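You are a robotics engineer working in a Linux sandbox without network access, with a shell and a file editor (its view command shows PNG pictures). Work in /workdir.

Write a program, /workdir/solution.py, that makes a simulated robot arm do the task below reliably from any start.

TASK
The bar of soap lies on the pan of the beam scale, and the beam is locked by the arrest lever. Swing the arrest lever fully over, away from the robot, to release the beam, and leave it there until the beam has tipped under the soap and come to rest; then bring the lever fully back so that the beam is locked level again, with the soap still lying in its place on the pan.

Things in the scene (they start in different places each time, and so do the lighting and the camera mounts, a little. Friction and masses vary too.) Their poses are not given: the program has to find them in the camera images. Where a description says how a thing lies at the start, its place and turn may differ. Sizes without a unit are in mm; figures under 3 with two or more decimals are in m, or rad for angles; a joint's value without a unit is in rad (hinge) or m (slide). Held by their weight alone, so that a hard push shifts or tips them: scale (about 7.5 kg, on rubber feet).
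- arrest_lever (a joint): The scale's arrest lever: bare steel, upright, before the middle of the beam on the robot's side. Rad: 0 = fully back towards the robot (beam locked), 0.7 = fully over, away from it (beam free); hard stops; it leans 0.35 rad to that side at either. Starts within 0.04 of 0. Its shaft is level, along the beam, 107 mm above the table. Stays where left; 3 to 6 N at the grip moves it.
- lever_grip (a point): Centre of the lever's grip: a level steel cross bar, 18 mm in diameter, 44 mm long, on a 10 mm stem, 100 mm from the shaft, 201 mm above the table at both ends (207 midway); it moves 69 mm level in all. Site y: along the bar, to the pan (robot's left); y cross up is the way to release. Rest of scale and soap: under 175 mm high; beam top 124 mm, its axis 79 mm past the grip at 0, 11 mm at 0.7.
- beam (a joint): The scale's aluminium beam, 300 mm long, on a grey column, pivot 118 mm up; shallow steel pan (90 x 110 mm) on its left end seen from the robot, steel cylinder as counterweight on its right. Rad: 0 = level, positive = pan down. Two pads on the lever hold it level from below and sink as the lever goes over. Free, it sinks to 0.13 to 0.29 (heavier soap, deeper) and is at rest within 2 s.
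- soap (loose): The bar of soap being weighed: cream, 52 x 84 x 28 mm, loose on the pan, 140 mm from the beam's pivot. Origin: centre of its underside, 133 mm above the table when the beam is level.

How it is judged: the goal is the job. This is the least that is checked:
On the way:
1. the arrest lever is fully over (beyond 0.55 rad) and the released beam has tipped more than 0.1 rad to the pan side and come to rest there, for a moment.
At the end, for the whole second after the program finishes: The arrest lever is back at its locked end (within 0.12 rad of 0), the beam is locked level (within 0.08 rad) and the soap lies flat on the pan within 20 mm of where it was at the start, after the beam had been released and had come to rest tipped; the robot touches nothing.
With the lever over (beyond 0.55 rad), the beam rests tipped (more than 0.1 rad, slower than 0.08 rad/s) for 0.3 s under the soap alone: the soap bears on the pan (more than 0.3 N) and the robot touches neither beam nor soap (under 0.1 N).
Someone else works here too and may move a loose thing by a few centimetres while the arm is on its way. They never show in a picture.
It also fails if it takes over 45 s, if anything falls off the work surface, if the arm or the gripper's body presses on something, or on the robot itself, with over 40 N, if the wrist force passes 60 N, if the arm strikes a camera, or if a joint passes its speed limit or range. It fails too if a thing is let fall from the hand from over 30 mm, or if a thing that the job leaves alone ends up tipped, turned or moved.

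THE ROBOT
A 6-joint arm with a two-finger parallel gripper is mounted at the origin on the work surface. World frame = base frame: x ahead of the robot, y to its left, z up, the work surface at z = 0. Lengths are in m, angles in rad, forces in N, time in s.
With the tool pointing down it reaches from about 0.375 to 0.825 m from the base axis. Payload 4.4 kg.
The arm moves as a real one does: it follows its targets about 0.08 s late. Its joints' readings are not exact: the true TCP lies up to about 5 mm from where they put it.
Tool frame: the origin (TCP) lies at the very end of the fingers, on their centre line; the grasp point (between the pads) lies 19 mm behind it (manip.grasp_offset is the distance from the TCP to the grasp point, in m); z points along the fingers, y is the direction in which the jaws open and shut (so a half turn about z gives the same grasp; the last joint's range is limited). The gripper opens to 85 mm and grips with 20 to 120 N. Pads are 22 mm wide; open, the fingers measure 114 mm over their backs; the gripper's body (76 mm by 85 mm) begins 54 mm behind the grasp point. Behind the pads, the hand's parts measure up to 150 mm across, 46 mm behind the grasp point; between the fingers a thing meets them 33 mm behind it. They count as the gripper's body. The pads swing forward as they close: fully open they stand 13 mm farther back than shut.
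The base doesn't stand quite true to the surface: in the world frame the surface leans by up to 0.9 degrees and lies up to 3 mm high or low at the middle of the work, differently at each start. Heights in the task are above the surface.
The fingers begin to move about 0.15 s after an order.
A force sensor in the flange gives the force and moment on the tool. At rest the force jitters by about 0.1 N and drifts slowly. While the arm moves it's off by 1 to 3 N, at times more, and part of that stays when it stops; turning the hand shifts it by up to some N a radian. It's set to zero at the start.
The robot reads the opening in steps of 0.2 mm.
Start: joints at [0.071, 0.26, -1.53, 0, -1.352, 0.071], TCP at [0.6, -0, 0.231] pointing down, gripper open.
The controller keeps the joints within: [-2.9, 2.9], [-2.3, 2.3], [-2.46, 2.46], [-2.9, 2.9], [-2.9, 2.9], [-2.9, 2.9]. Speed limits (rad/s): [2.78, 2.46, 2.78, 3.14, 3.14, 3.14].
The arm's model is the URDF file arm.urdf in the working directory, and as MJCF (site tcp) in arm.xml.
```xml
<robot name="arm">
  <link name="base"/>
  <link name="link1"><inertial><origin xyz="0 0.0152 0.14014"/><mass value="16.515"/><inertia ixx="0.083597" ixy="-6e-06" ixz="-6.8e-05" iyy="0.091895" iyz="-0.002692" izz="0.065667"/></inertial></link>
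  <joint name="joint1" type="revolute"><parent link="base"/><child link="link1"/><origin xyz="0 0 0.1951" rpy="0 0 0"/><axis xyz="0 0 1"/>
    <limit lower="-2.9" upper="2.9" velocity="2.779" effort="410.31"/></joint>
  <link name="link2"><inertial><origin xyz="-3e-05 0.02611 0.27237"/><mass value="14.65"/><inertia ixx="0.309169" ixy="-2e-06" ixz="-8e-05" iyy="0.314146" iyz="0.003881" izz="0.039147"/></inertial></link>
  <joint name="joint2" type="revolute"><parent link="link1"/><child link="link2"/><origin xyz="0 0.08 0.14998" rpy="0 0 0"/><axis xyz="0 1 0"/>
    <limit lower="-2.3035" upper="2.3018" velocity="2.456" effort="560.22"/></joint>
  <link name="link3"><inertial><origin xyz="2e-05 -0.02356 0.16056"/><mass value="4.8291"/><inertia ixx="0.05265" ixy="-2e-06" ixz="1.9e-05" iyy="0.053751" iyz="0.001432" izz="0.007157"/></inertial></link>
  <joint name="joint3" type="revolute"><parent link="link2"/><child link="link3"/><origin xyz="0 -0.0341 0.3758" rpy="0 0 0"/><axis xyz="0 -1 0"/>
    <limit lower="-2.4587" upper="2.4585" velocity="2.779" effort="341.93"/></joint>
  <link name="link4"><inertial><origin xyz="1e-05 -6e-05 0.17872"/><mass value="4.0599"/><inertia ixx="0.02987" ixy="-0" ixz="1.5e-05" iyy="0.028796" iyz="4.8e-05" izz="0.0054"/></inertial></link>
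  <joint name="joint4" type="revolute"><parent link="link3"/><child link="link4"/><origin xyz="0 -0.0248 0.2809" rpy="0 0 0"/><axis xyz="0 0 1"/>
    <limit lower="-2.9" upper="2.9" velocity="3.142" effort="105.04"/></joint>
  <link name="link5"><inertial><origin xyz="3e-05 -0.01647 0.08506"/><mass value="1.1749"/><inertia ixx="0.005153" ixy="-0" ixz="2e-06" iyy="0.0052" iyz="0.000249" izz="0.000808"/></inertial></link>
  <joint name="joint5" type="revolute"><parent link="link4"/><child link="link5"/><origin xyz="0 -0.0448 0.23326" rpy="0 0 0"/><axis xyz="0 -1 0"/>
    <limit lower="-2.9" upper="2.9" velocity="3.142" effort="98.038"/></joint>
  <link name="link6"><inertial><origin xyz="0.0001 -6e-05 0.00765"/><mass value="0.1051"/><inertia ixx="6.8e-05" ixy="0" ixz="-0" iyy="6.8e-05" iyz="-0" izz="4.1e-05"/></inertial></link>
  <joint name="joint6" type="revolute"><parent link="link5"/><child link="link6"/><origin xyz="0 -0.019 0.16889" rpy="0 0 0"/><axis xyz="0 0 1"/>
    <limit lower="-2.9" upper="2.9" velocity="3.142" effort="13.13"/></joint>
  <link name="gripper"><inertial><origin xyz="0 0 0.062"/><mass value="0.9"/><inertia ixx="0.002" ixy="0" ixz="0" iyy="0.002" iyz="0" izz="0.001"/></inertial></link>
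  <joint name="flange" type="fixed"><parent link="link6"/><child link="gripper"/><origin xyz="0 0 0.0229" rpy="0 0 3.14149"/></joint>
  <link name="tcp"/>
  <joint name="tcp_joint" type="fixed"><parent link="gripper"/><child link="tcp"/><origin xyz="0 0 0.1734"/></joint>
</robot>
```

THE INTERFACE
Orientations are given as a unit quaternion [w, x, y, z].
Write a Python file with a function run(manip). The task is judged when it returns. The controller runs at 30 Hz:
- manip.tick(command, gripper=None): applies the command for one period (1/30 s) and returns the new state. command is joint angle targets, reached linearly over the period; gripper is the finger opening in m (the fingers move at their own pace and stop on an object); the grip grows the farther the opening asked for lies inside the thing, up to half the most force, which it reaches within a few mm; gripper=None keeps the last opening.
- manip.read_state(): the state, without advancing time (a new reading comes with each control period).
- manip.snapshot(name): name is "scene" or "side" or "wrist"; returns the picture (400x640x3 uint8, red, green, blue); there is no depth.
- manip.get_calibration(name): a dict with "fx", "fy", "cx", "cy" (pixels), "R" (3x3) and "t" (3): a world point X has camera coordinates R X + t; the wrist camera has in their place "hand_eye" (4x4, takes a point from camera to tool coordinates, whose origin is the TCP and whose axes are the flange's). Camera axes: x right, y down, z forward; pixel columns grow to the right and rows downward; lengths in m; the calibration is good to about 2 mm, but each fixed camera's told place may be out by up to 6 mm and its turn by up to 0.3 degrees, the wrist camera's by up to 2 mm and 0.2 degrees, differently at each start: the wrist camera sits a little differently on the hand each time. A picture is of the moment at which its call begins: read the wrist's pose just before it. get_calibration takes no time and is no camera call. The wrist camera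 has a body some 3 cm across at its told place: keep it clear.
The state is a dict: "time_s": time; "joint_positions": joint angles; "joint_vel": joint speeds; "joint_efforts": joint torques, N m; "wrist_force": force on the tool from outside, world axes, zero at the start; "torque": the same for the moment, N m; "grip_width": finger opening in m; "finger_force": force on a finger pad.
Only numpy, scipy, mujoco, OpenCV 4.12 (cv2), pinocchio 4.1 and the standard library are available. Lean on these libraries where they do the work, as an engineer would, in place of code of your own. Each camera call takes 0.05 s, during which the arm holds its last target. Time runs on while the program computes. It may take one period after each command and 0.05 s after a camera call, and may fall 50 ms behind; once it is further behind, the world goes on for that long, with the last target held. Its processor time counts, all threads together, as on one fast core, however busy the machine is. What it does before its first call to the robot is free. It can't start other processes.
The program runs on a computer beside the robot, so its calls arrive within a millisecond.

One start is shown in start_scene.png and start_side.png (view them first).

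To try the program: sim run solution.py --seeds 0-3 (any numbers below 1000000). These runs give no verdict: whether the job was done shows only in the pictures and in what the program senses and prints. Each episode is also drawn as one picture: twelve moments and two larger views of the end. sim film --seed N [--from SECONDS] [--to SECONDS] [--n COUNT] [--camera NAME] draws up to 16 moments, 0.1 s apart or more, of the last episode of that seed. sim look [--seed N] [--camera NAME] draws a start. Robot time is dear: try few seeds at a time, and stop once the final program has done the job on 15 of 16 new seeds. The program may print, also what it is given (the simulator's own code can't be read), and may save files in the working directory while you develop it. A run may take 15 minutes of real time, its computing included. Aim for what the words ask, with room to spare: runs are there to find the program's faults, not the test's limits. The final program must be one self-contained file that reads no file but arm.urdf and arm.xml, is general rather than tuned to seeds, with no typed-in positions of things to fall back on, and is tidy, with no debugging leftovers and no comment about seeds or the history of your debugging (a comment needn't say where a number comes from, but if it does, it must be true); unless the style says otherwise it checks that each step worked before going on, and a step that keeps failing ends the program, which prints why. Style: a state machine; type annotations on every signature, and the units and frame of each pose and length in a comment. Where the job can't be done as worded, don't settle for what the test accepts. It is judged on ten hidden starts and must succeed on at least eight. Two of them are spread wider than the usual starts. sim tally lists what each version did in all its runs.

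View /workdir/start_scene.png

View /workdir/start_side.png

```bash
cd /workdir; ls -la; cat arm.xml; sim --help; nproc
```

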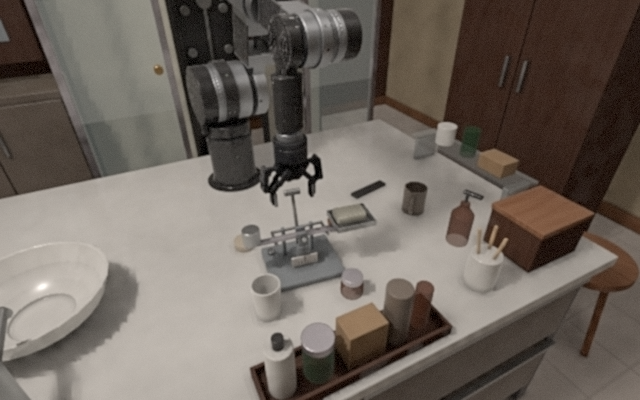

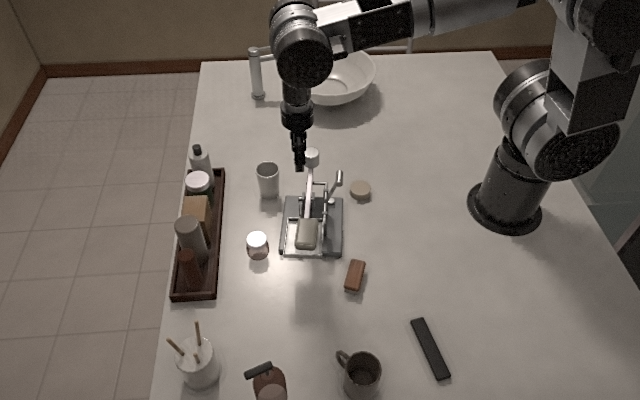

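```text
total 688
drwxr-xr-x  3 agent agent   4096 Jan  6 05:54 .
drwxr-xr-x 23 root  root    4096 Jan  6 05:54 ..
-rw-r--r--  1 agent agent   3039 Jan  1  1970 arm.urdf
-rw-r--r--  1 agent agent   2074 Jan  1  1970 arm.xml
drwxr-xr-x  2 agent agent   4096 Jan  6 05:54 pics
-rw-r--r--  1 agent agent 350633 Jan  1  1970 start_scene.png
-rw-r--r--  1 agent agent 331035 Jan  1  1970 start_side.png
<mujoco model="arm">
  <compiler angle="radian" eulerseq="XYZ"/>
  <worldbody>
    <body name="link1" pos="0 0 0.1951" euler="0 0 0">
      <joint name="joint1" axis="0 0 1" range="-2.9 2.9" armature="19.8"/>
      <inertial pos="0 0.0152 0.14014" mass="16.515" fullinertia="0.083597 0.091895 0.065667 -6e-06 -6.8e-05 -0.002692"/>
      <body name="link2" pos="0 0.08 0.14998" euler="0 0 0">
        <joint name="joint2" axis="0 1 0" range="-2.3035 2.3018" armature="60.9"/>
        <inertial pos="-3e-05 0.02611 0.27237" mass="14.65" fullinertia="0.309169 0.314146 0.039147 -2e-06 -8e-05 0.003881"/>
        <body name="link3" pos="0 -0.0341 0.3758" euler="0 0 0">
          <joint name="joint3" axis="0 -1 0" range="-2.4587 2.4585" armature="18.8"/>
          <inertial pos="2e-05 -0.02356 0.16056" mass="4.8291" fullinertia="0.05265 0.053751 0.007157 -2e-06 1.9e-05 0.001432"/>
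          <body name="link4" pos="0 -0.0248 0.2809" euler="0 0 0">
            <joint name="joint4" axis="0 0 1" range="-2.9 2.9" armature="0.999"/>
            <inertial pos="1e-05 -6e-05 0.17872" mass="4.0599" fullinertia="0.02987 0.028796 0.0054 -0 1.5e-05 4.8e-05"/>
            <body name="link5" pos="0 -0.0448 0.23326" euler="0 0 0">
              <joint name="joint5" axis="0 -1 0" range="-2.9 2.9" armature="0.68"/>
              <inertial pos="3e-05 -0.01647 0.08506" mass="1.1749" fullinertia="0.005153 0.0052 0.000808 -0 2e-06 0.000249"/>
              <body name="link6" pos="0 -0.019 0.16889" euler="0 0 0">
                <joint name="joint6" axis="0 0 1" range="-2.9 2.9" armature="0.0923"/>
                <inertial pos="0.0001 -6e-05 0.00765" mass="0.1051" fullinertia="6.8e-05 6.8e-05 4.1e-05 0 -0 -0"/>
                <body name="gripper" pos="0 0 0.0229" euler="0 0 3.14149">
                  <inertial pos="0 0 0.062" mass="0.9" diaginertia="0.002 0.002 0.001"/>
                  <site name="tcp" pos="0 0 0.1734"/>
                </body>
              </body>
            </body>
          </body>
        </body>
      </body>
    </body>
  </worldbody>
</mujoco>usage: sim [-h] {run,look,film,tally} ...

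positional arguments:
  {run,look,film,tally}

options:
  -h, --help            show this help message and exit
4
```

```bash
cd /workdir; sim run --help; sim look --help; sim film --help; for s in 1 2 3; do sim look --seed $s; done; sim look --seed 1 --camera wrist; ls pics
```

```text
usage: sim run [-h] [--seeds SEEDS] [--film] program

positional arguments:
  program

options:
  -h, --help     show this help message and exit
  --seeds SEEDS
  --film
usage: sim look [-h] [--seed SEED] [--camera CAMERA]

options:
  -h, --help       show this help message and exit
  --seed SEED
  --camera CAMERA
usage: sim film [-h] [--seed SEED] [--from START] [--to STOP] [--n N]
                [--camera CAMERA]

options:
  -h, --help       show this help message and exit
  --seed SEED
  --from START
  --to STOP
  --n N
  --camera CAMERA
picture: /workdir/pics/look_1.png
picture: /workdir/pics/look_2.png
picture: /workdir/pics/look_3.png
picture: /workdir/pics/look_4.png
look_1.png
look_2.png
look_3.png
look_4.png
```

View /workdir/pics/look_1.png

View /workdir/pics/look_2.png

View /workdir/pics/look_3.png

View /workdir/pics/look_4.png

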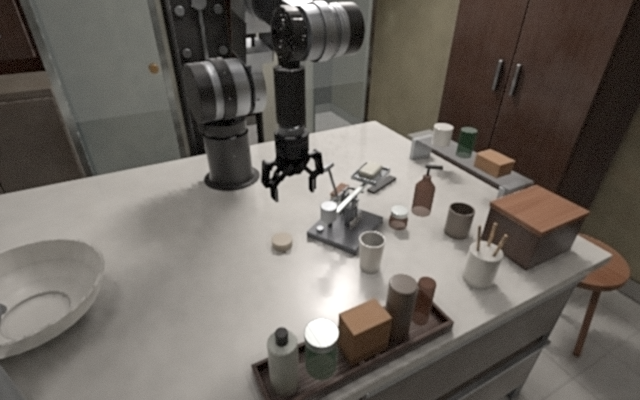

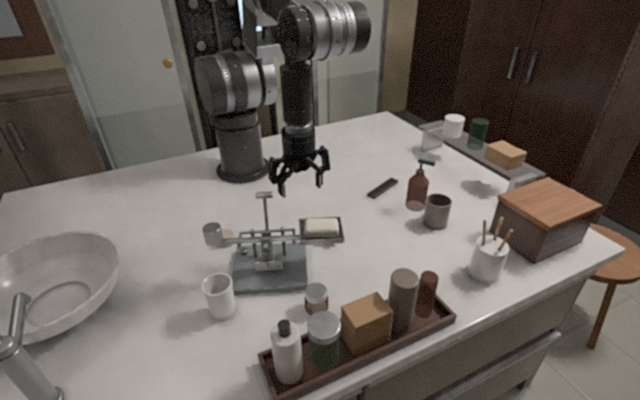

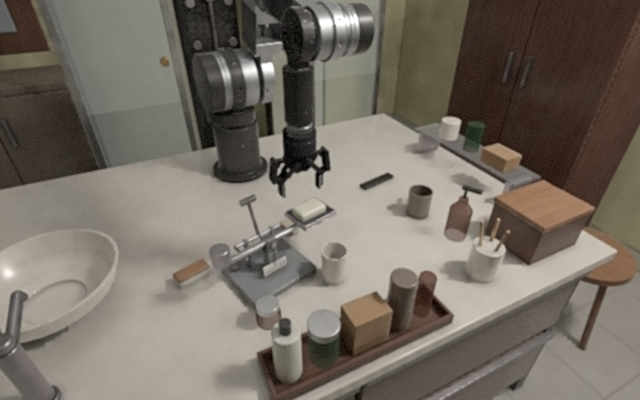

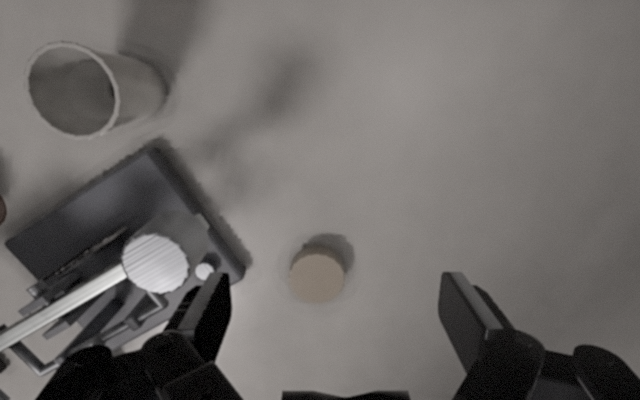

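```bash
mkdir -p /workdir/dev/data; cd /workdir; cat > dev/probe.py <<'E'
import numpy as np, mujoco, pickle, os, glob
from scipy.spatial.transform import Rotation as Rot
m=mujoco.MjModel.from_xml_path('arm.xml'); d=mujoco.MjData(m)
def fk(q):
    d.qpos[:]=q; mujoco.mj_kinematics(m,d); mujoco.mj_comPos(m,d)
    T=np.eye(4); T[:3,:3]=d.site_xmat[0].reshape(3,3); T[:3,3]=d.site_xpos[0]; return T
def ik(p,R,q):
    q=q.copy()
    for _ in range(50):
        T=fk(q); e=np.r_[p-T[:3,3],Rot.from_matrix(R@T[:3,:3].T).as_rotvec()]
        if np.linalg.norm(e)<1e-6:break
        J=np.zeros((6,6)); mujoco.mj_jacSite(m,d,J[:3],J[3:],0)
        q+=np.clip(np.linalg.solve(J.T@J+1e-5*np.eye(6),J.T@e),-.2,.2)
    return q
def run(manip):
    q=np.array(manip.read_state()['joint_positions']); T0=fk(q); print(T0, manip.grasp_offset)
    out={'cal':{n:manip.get_calibration(n) for n in('scene','side','wrist')},'shots':[]}
    print(out['cal'])
    def snap(n):
        s=manip.read_state(); out['shots'].append((n,fk(s['joint_positions']),manip.snapshot(n)))
    snap('scene');snap('side');snap('wrist')
    for p in [(0.6,0,0.33),(0.52,0,0.42),(0.52,0.1,0.36),(0.52,-0.1,0.36)]:
        q1=ik(np.array(p),T0[:3,:3],q)
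        for i in range(1,31):
            s=i/30; s=s*s*(3-2*s); manip.tick(q+(q1-q)*s)
        q=q1
        for i in range(8): manip.tick(q)
        snap('wrist')
        if p[2]>.4: snap('scene');snap('side')
    n=len(glob.glob('dev/data/p*.pkl'))
    pickle.dump(out,open('dev/data/p%d_%d.pkl'%(n,os.getpid()),'wb'))
E
sim run dev/probe.py --seeds 0-3; ls dev/data
```

```text
seed 0: ran (6.82 s)
  peaks (forces smoothed over 0.04 s; joint_speed as a share of its limit): {'wrist_N': 1.15, 'joint_speed': 0.21}
  printed:
    [[ 9.99999441e-01 -4.79712526e-06 -1.05737880e-03  5.99678954e-01]
     [-4.79439683e-06 -1.00000000e+00  2.58290438e-06 -9.44286817e-06]
     [-1.05737881e-03 -2.57783344e-06 -9.99999441e-01  2.30724757e-01]
     [ 0.00000000e+00  0.00000000e+00  0.00000000e+00  1.00000000e+00]] 0.0187
    {'scene': {'fx': 370.9834327846163, 'fy': 370.9834327846163, 'cx': 317.9691396880197, 'cy': 195.943382988125, 'R': array([[ 0.4365986 ,  0.8995829 ,  0.01150062],
           [ 0.50821951, -0.23606787, -0.82824205],
           [-0.74235746,  0.36745416, -0.56025248]]), 't': array([-0.31712172, -0.09536773,  1.46736183])}, 'side': {'fx': 465.8605080919132, 'fy': 465.8605080919132, 'cx': 321.7707360715948, 'cy': 196.70524887084733, 'R': array([[-0.9957909 ,  0.09016411,  0.01645975],
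           [ 0.05554758,  0.7365397 , -0.67410959],
           [-0.07290375, -0.6703579 , -0.73844792]]), 't': array([0.53707076, 0.04244114, 1.37335866])}, 'wrist': {'fx': 362.8929060429801, 'fy': 362.8929060429801, 'cx': 320.32069938900173, 'cy': 199.28320397227765, 'hand_eye': array([[-8.90471310e-04, -9.47266788e-01, -3.20444752e-01,
             8.16314089e-02],
           [ 9.99999602e-01, -8.26604086e-04, -3.35335054e-04,
            -6.11087228e-03],
           [ 5.27708183e-05, -3.20444924e-01,  9.47267147e-01,
            -1.43550022e-01],
           [ 0.00000000e+00,  0.00000000e+00,  0.00000000e+00,
             1.00000000e+00]])}}
seed 1: ran (6.82 s)
  peaks (forces smoothed over 0.04 s; joint_speed as a share of its limit): {'wrist_N': 1.14, 'joint_speed': 0.21}
  printed:
    [[ 9.99999436e-01 -1.24464952e-05 -1.06195734e-03  5.99675487e-01]
     [-1.24495130e-05 -1.00000000e+00 -2.83512804e-06 -1.08565075e-05]
     [-1.06195731e-03  2.84834730e-06 -9.99999436e-01  2.30723872e-01]
     [ 0.00000000e+00  0.00000000e+00  0.00000000e+00  1.00000000e+00]] 0.0187
    {'scene': {'fx': 370.9834327846163, 'fy': 370.9834327846163, 'cx': 317.9691396880197, 'cy': 195.943382988125, 'R': array([[ 0.46188092,  0.88693977,  0.00196268],
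           [ 0.46630725, -0.24094966, -0.85117613],
           [-0.75446906,  0.39405723, -0.5248765 ]]), 't': array([-0.33796541, -0.07480865,  1.45344881])}, 'side': {'fx': 465.8605080919132, 'fy': 465.8605080919132, 'cx': 321.7707360715948, 'cy': 196.70524887084733, 'R': array([[-0.99199253,  0.12627798, -0.00216449],
           [ 0.09434487,  0.7295267 , -0.67741408],
           [-0.08396343, -0.67219392, -0.73559872]]), 't': array([0.53265969, 0.01105392, 1.39851586])}, 'wrist': {'fx': 362.8929060429801, 'fy': 362.8929060429801, 'cx': 320.32069938900173, 'cy': 199.28320397227765, 'hand_eye': array([[-8.90471310e-04, -9.47266788e-01, -3.20444752e-01,
             8.16310462e-02],
           [ 9.99999602e-01, -8.26604086e-04, -3.35335054e-04,
            -6.10909086e-03],
           [ 5.27708183e-05, -3.20444924e-01,  9.47267147e-01,
            -1.43547646e-01],
           [ 0.00000000e+00,  0.00000000e+00,  0.00000000e+00,
             1.00000000e+00]])}}
seed 2: ran (6.82 s)
  peaks (forces smoothed over 0.04 s; joint_speed as a share of its limit): {'wrist_N': 1.14, 'joint_speed': 0.21}
  printed:
    [[ 9.99999431e-01 -8.45835714e-06 -1.06718048e-03  5.99676383e-01]
     [-8.45635852e-06 -1.00000000e+00  1.87731907e-06 -4.12784620e-06]
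     [-1.06718050e-03 -1.86829354e-06 -9.99999431e-01  2.30720504e-01]
     [ 0.00000000e+00  0.00000000e+00  0.00000000e+00  1.00000000e+00]] 0.0187
    {'scene': {'fx': 370.9834327846163, 'fy': 370.9834327846163, 'cx': 317.9691396880197, 'cy': 195.943382988125, 'R': array([[ 0.42783894,  0.90381082, -0.00893618],
           [ 0.50102644, -0.24537758, -0.82991707],
           [-0.75228076,  0.35059357, -0.5578152 ]]), 't': array([-0.30133041, -0.1082305 ,  1.47585347])}, 'side': {'fx': 465.8605080919132, 'fy': 465.8605080919132, 'cx': 321.7707360715948, 'cy': 196.70524887084733, 'R': array([[-9.97063879e-01,  7.65740961e-02,  1.70267869e-04],
           [ 5.70195066e-02,  7.43925974e-01, -6.65824993e-01],
           [-5.11116137e-02, -6.63860342e-01, -7.46107934e-01]]), 't': array([0.5577207 , 0.03863474, 1.39817072])}, 'wrist': {'fx': 362.8929060429801, 'fy': 362.8929060429801, 'cx': 320.32069938900173, 'cy': 199.28320397227765, 'hand_eye': array([[-8.90471310e-04, -9.47266788e-01, -3.20444752e-01,
             8.16344413e-02],
           [ 9.99999602e-01, -8.26604086e-04, -3.35335054e-04,
            -6.10499775e-03],
           [ 5.27708183e-05, -3.20444924e-01,  9.47267147e-01,
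            -1.43545605e-01],
           [ 0.00000000e+00,  0.00000000e+00,  0.00000000e+00,
             1.00000000e+00]])}}
seed 3: ran (6.82 s)
  peaks (forces smoothed over 0.04 s; joint_speed as a share of its limit): {'wrist_N': 1.14, 'joint_speed': 0.21}
  printed:
    [[ 9.99999435e-01 -1.28000110e-05 -1.06284752e-03  5.99679276e-01]
     [-1.27998940e-05 -1.00000000e+00  1.16966521e-07 -1.07009732e-05]
     [-1.06284752e-03 -1.03362120e-07 -9.99999435e-01  2.30716454e-01]
     [ 0.00000000e+00  0.00000000e+00  0.00000000e+00  1.00000000e+00]] 0.0187
    {'scene': {'fx': 370.9834327846163, 'fy': 370.9834327846163, 'cx': 317.9691396880197, 'cy': 195.943382988125, 'R': array([[ 0.43519226,  0.90032659,  0.00444144],
           [ 0.51410514, -0.24444799, -0.82215636],
           [-0.73912353,  0.36007945, -0.56924441]]), 't': array([-0.30742483, -0.11933942,  1.47260625])}, 'side': {'fx': 465.8605080919132, 'fy': 465.8605080919132, 'cx': 321.7707360715948, 'cy': 196.70524887084733, 'R': array([[-0.99588939,  0.0901589 , -0.0086999 ],
           [ 0.07069413,  0.71363088, -0.69694569],
           [-0.05662734, -0.69469586, -0.71707113]]), 't': array([0.52470743, 0.05388793, 1.37434008])}, 'wrist': {'fx': 362.8929060429801, 'fy': 362.8929060429801, 'cx': 320.32069938900173, 'cy': 199.28320397227765, 'hand_eye': array([[-8.90471310e-04, -9.47266788e-01, -3.20444752e-01,
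             8.16319923e-02],
           [ 9.99999602e-01, -8.26604086e-04, -3.35335054e-04,
            -6.10905340e-03],
           [ 5.27708183e-05, -3.20444924e-01,  9.47267147e-01,
            -1.43548372e-01],
           [ 0.00000000e+00,  0.00000000e+00,  0.00000000e+00,
             1.00000000e+00]])}}
seed 0 drawn, picture: /workdir/pics/film_4_0.png
seed 1 drawn, picture: /workdir/pics/film_4_1.png
seed 2 drawn, picture: /workdir/pics/film_4_2.png
seed 3 drawn, picture: /workdir/pics/film_4_3.png
4 run
p0_1114.pkl
p1_1115.pkl
p2_1113.pkl
p3_1112.pkl
```

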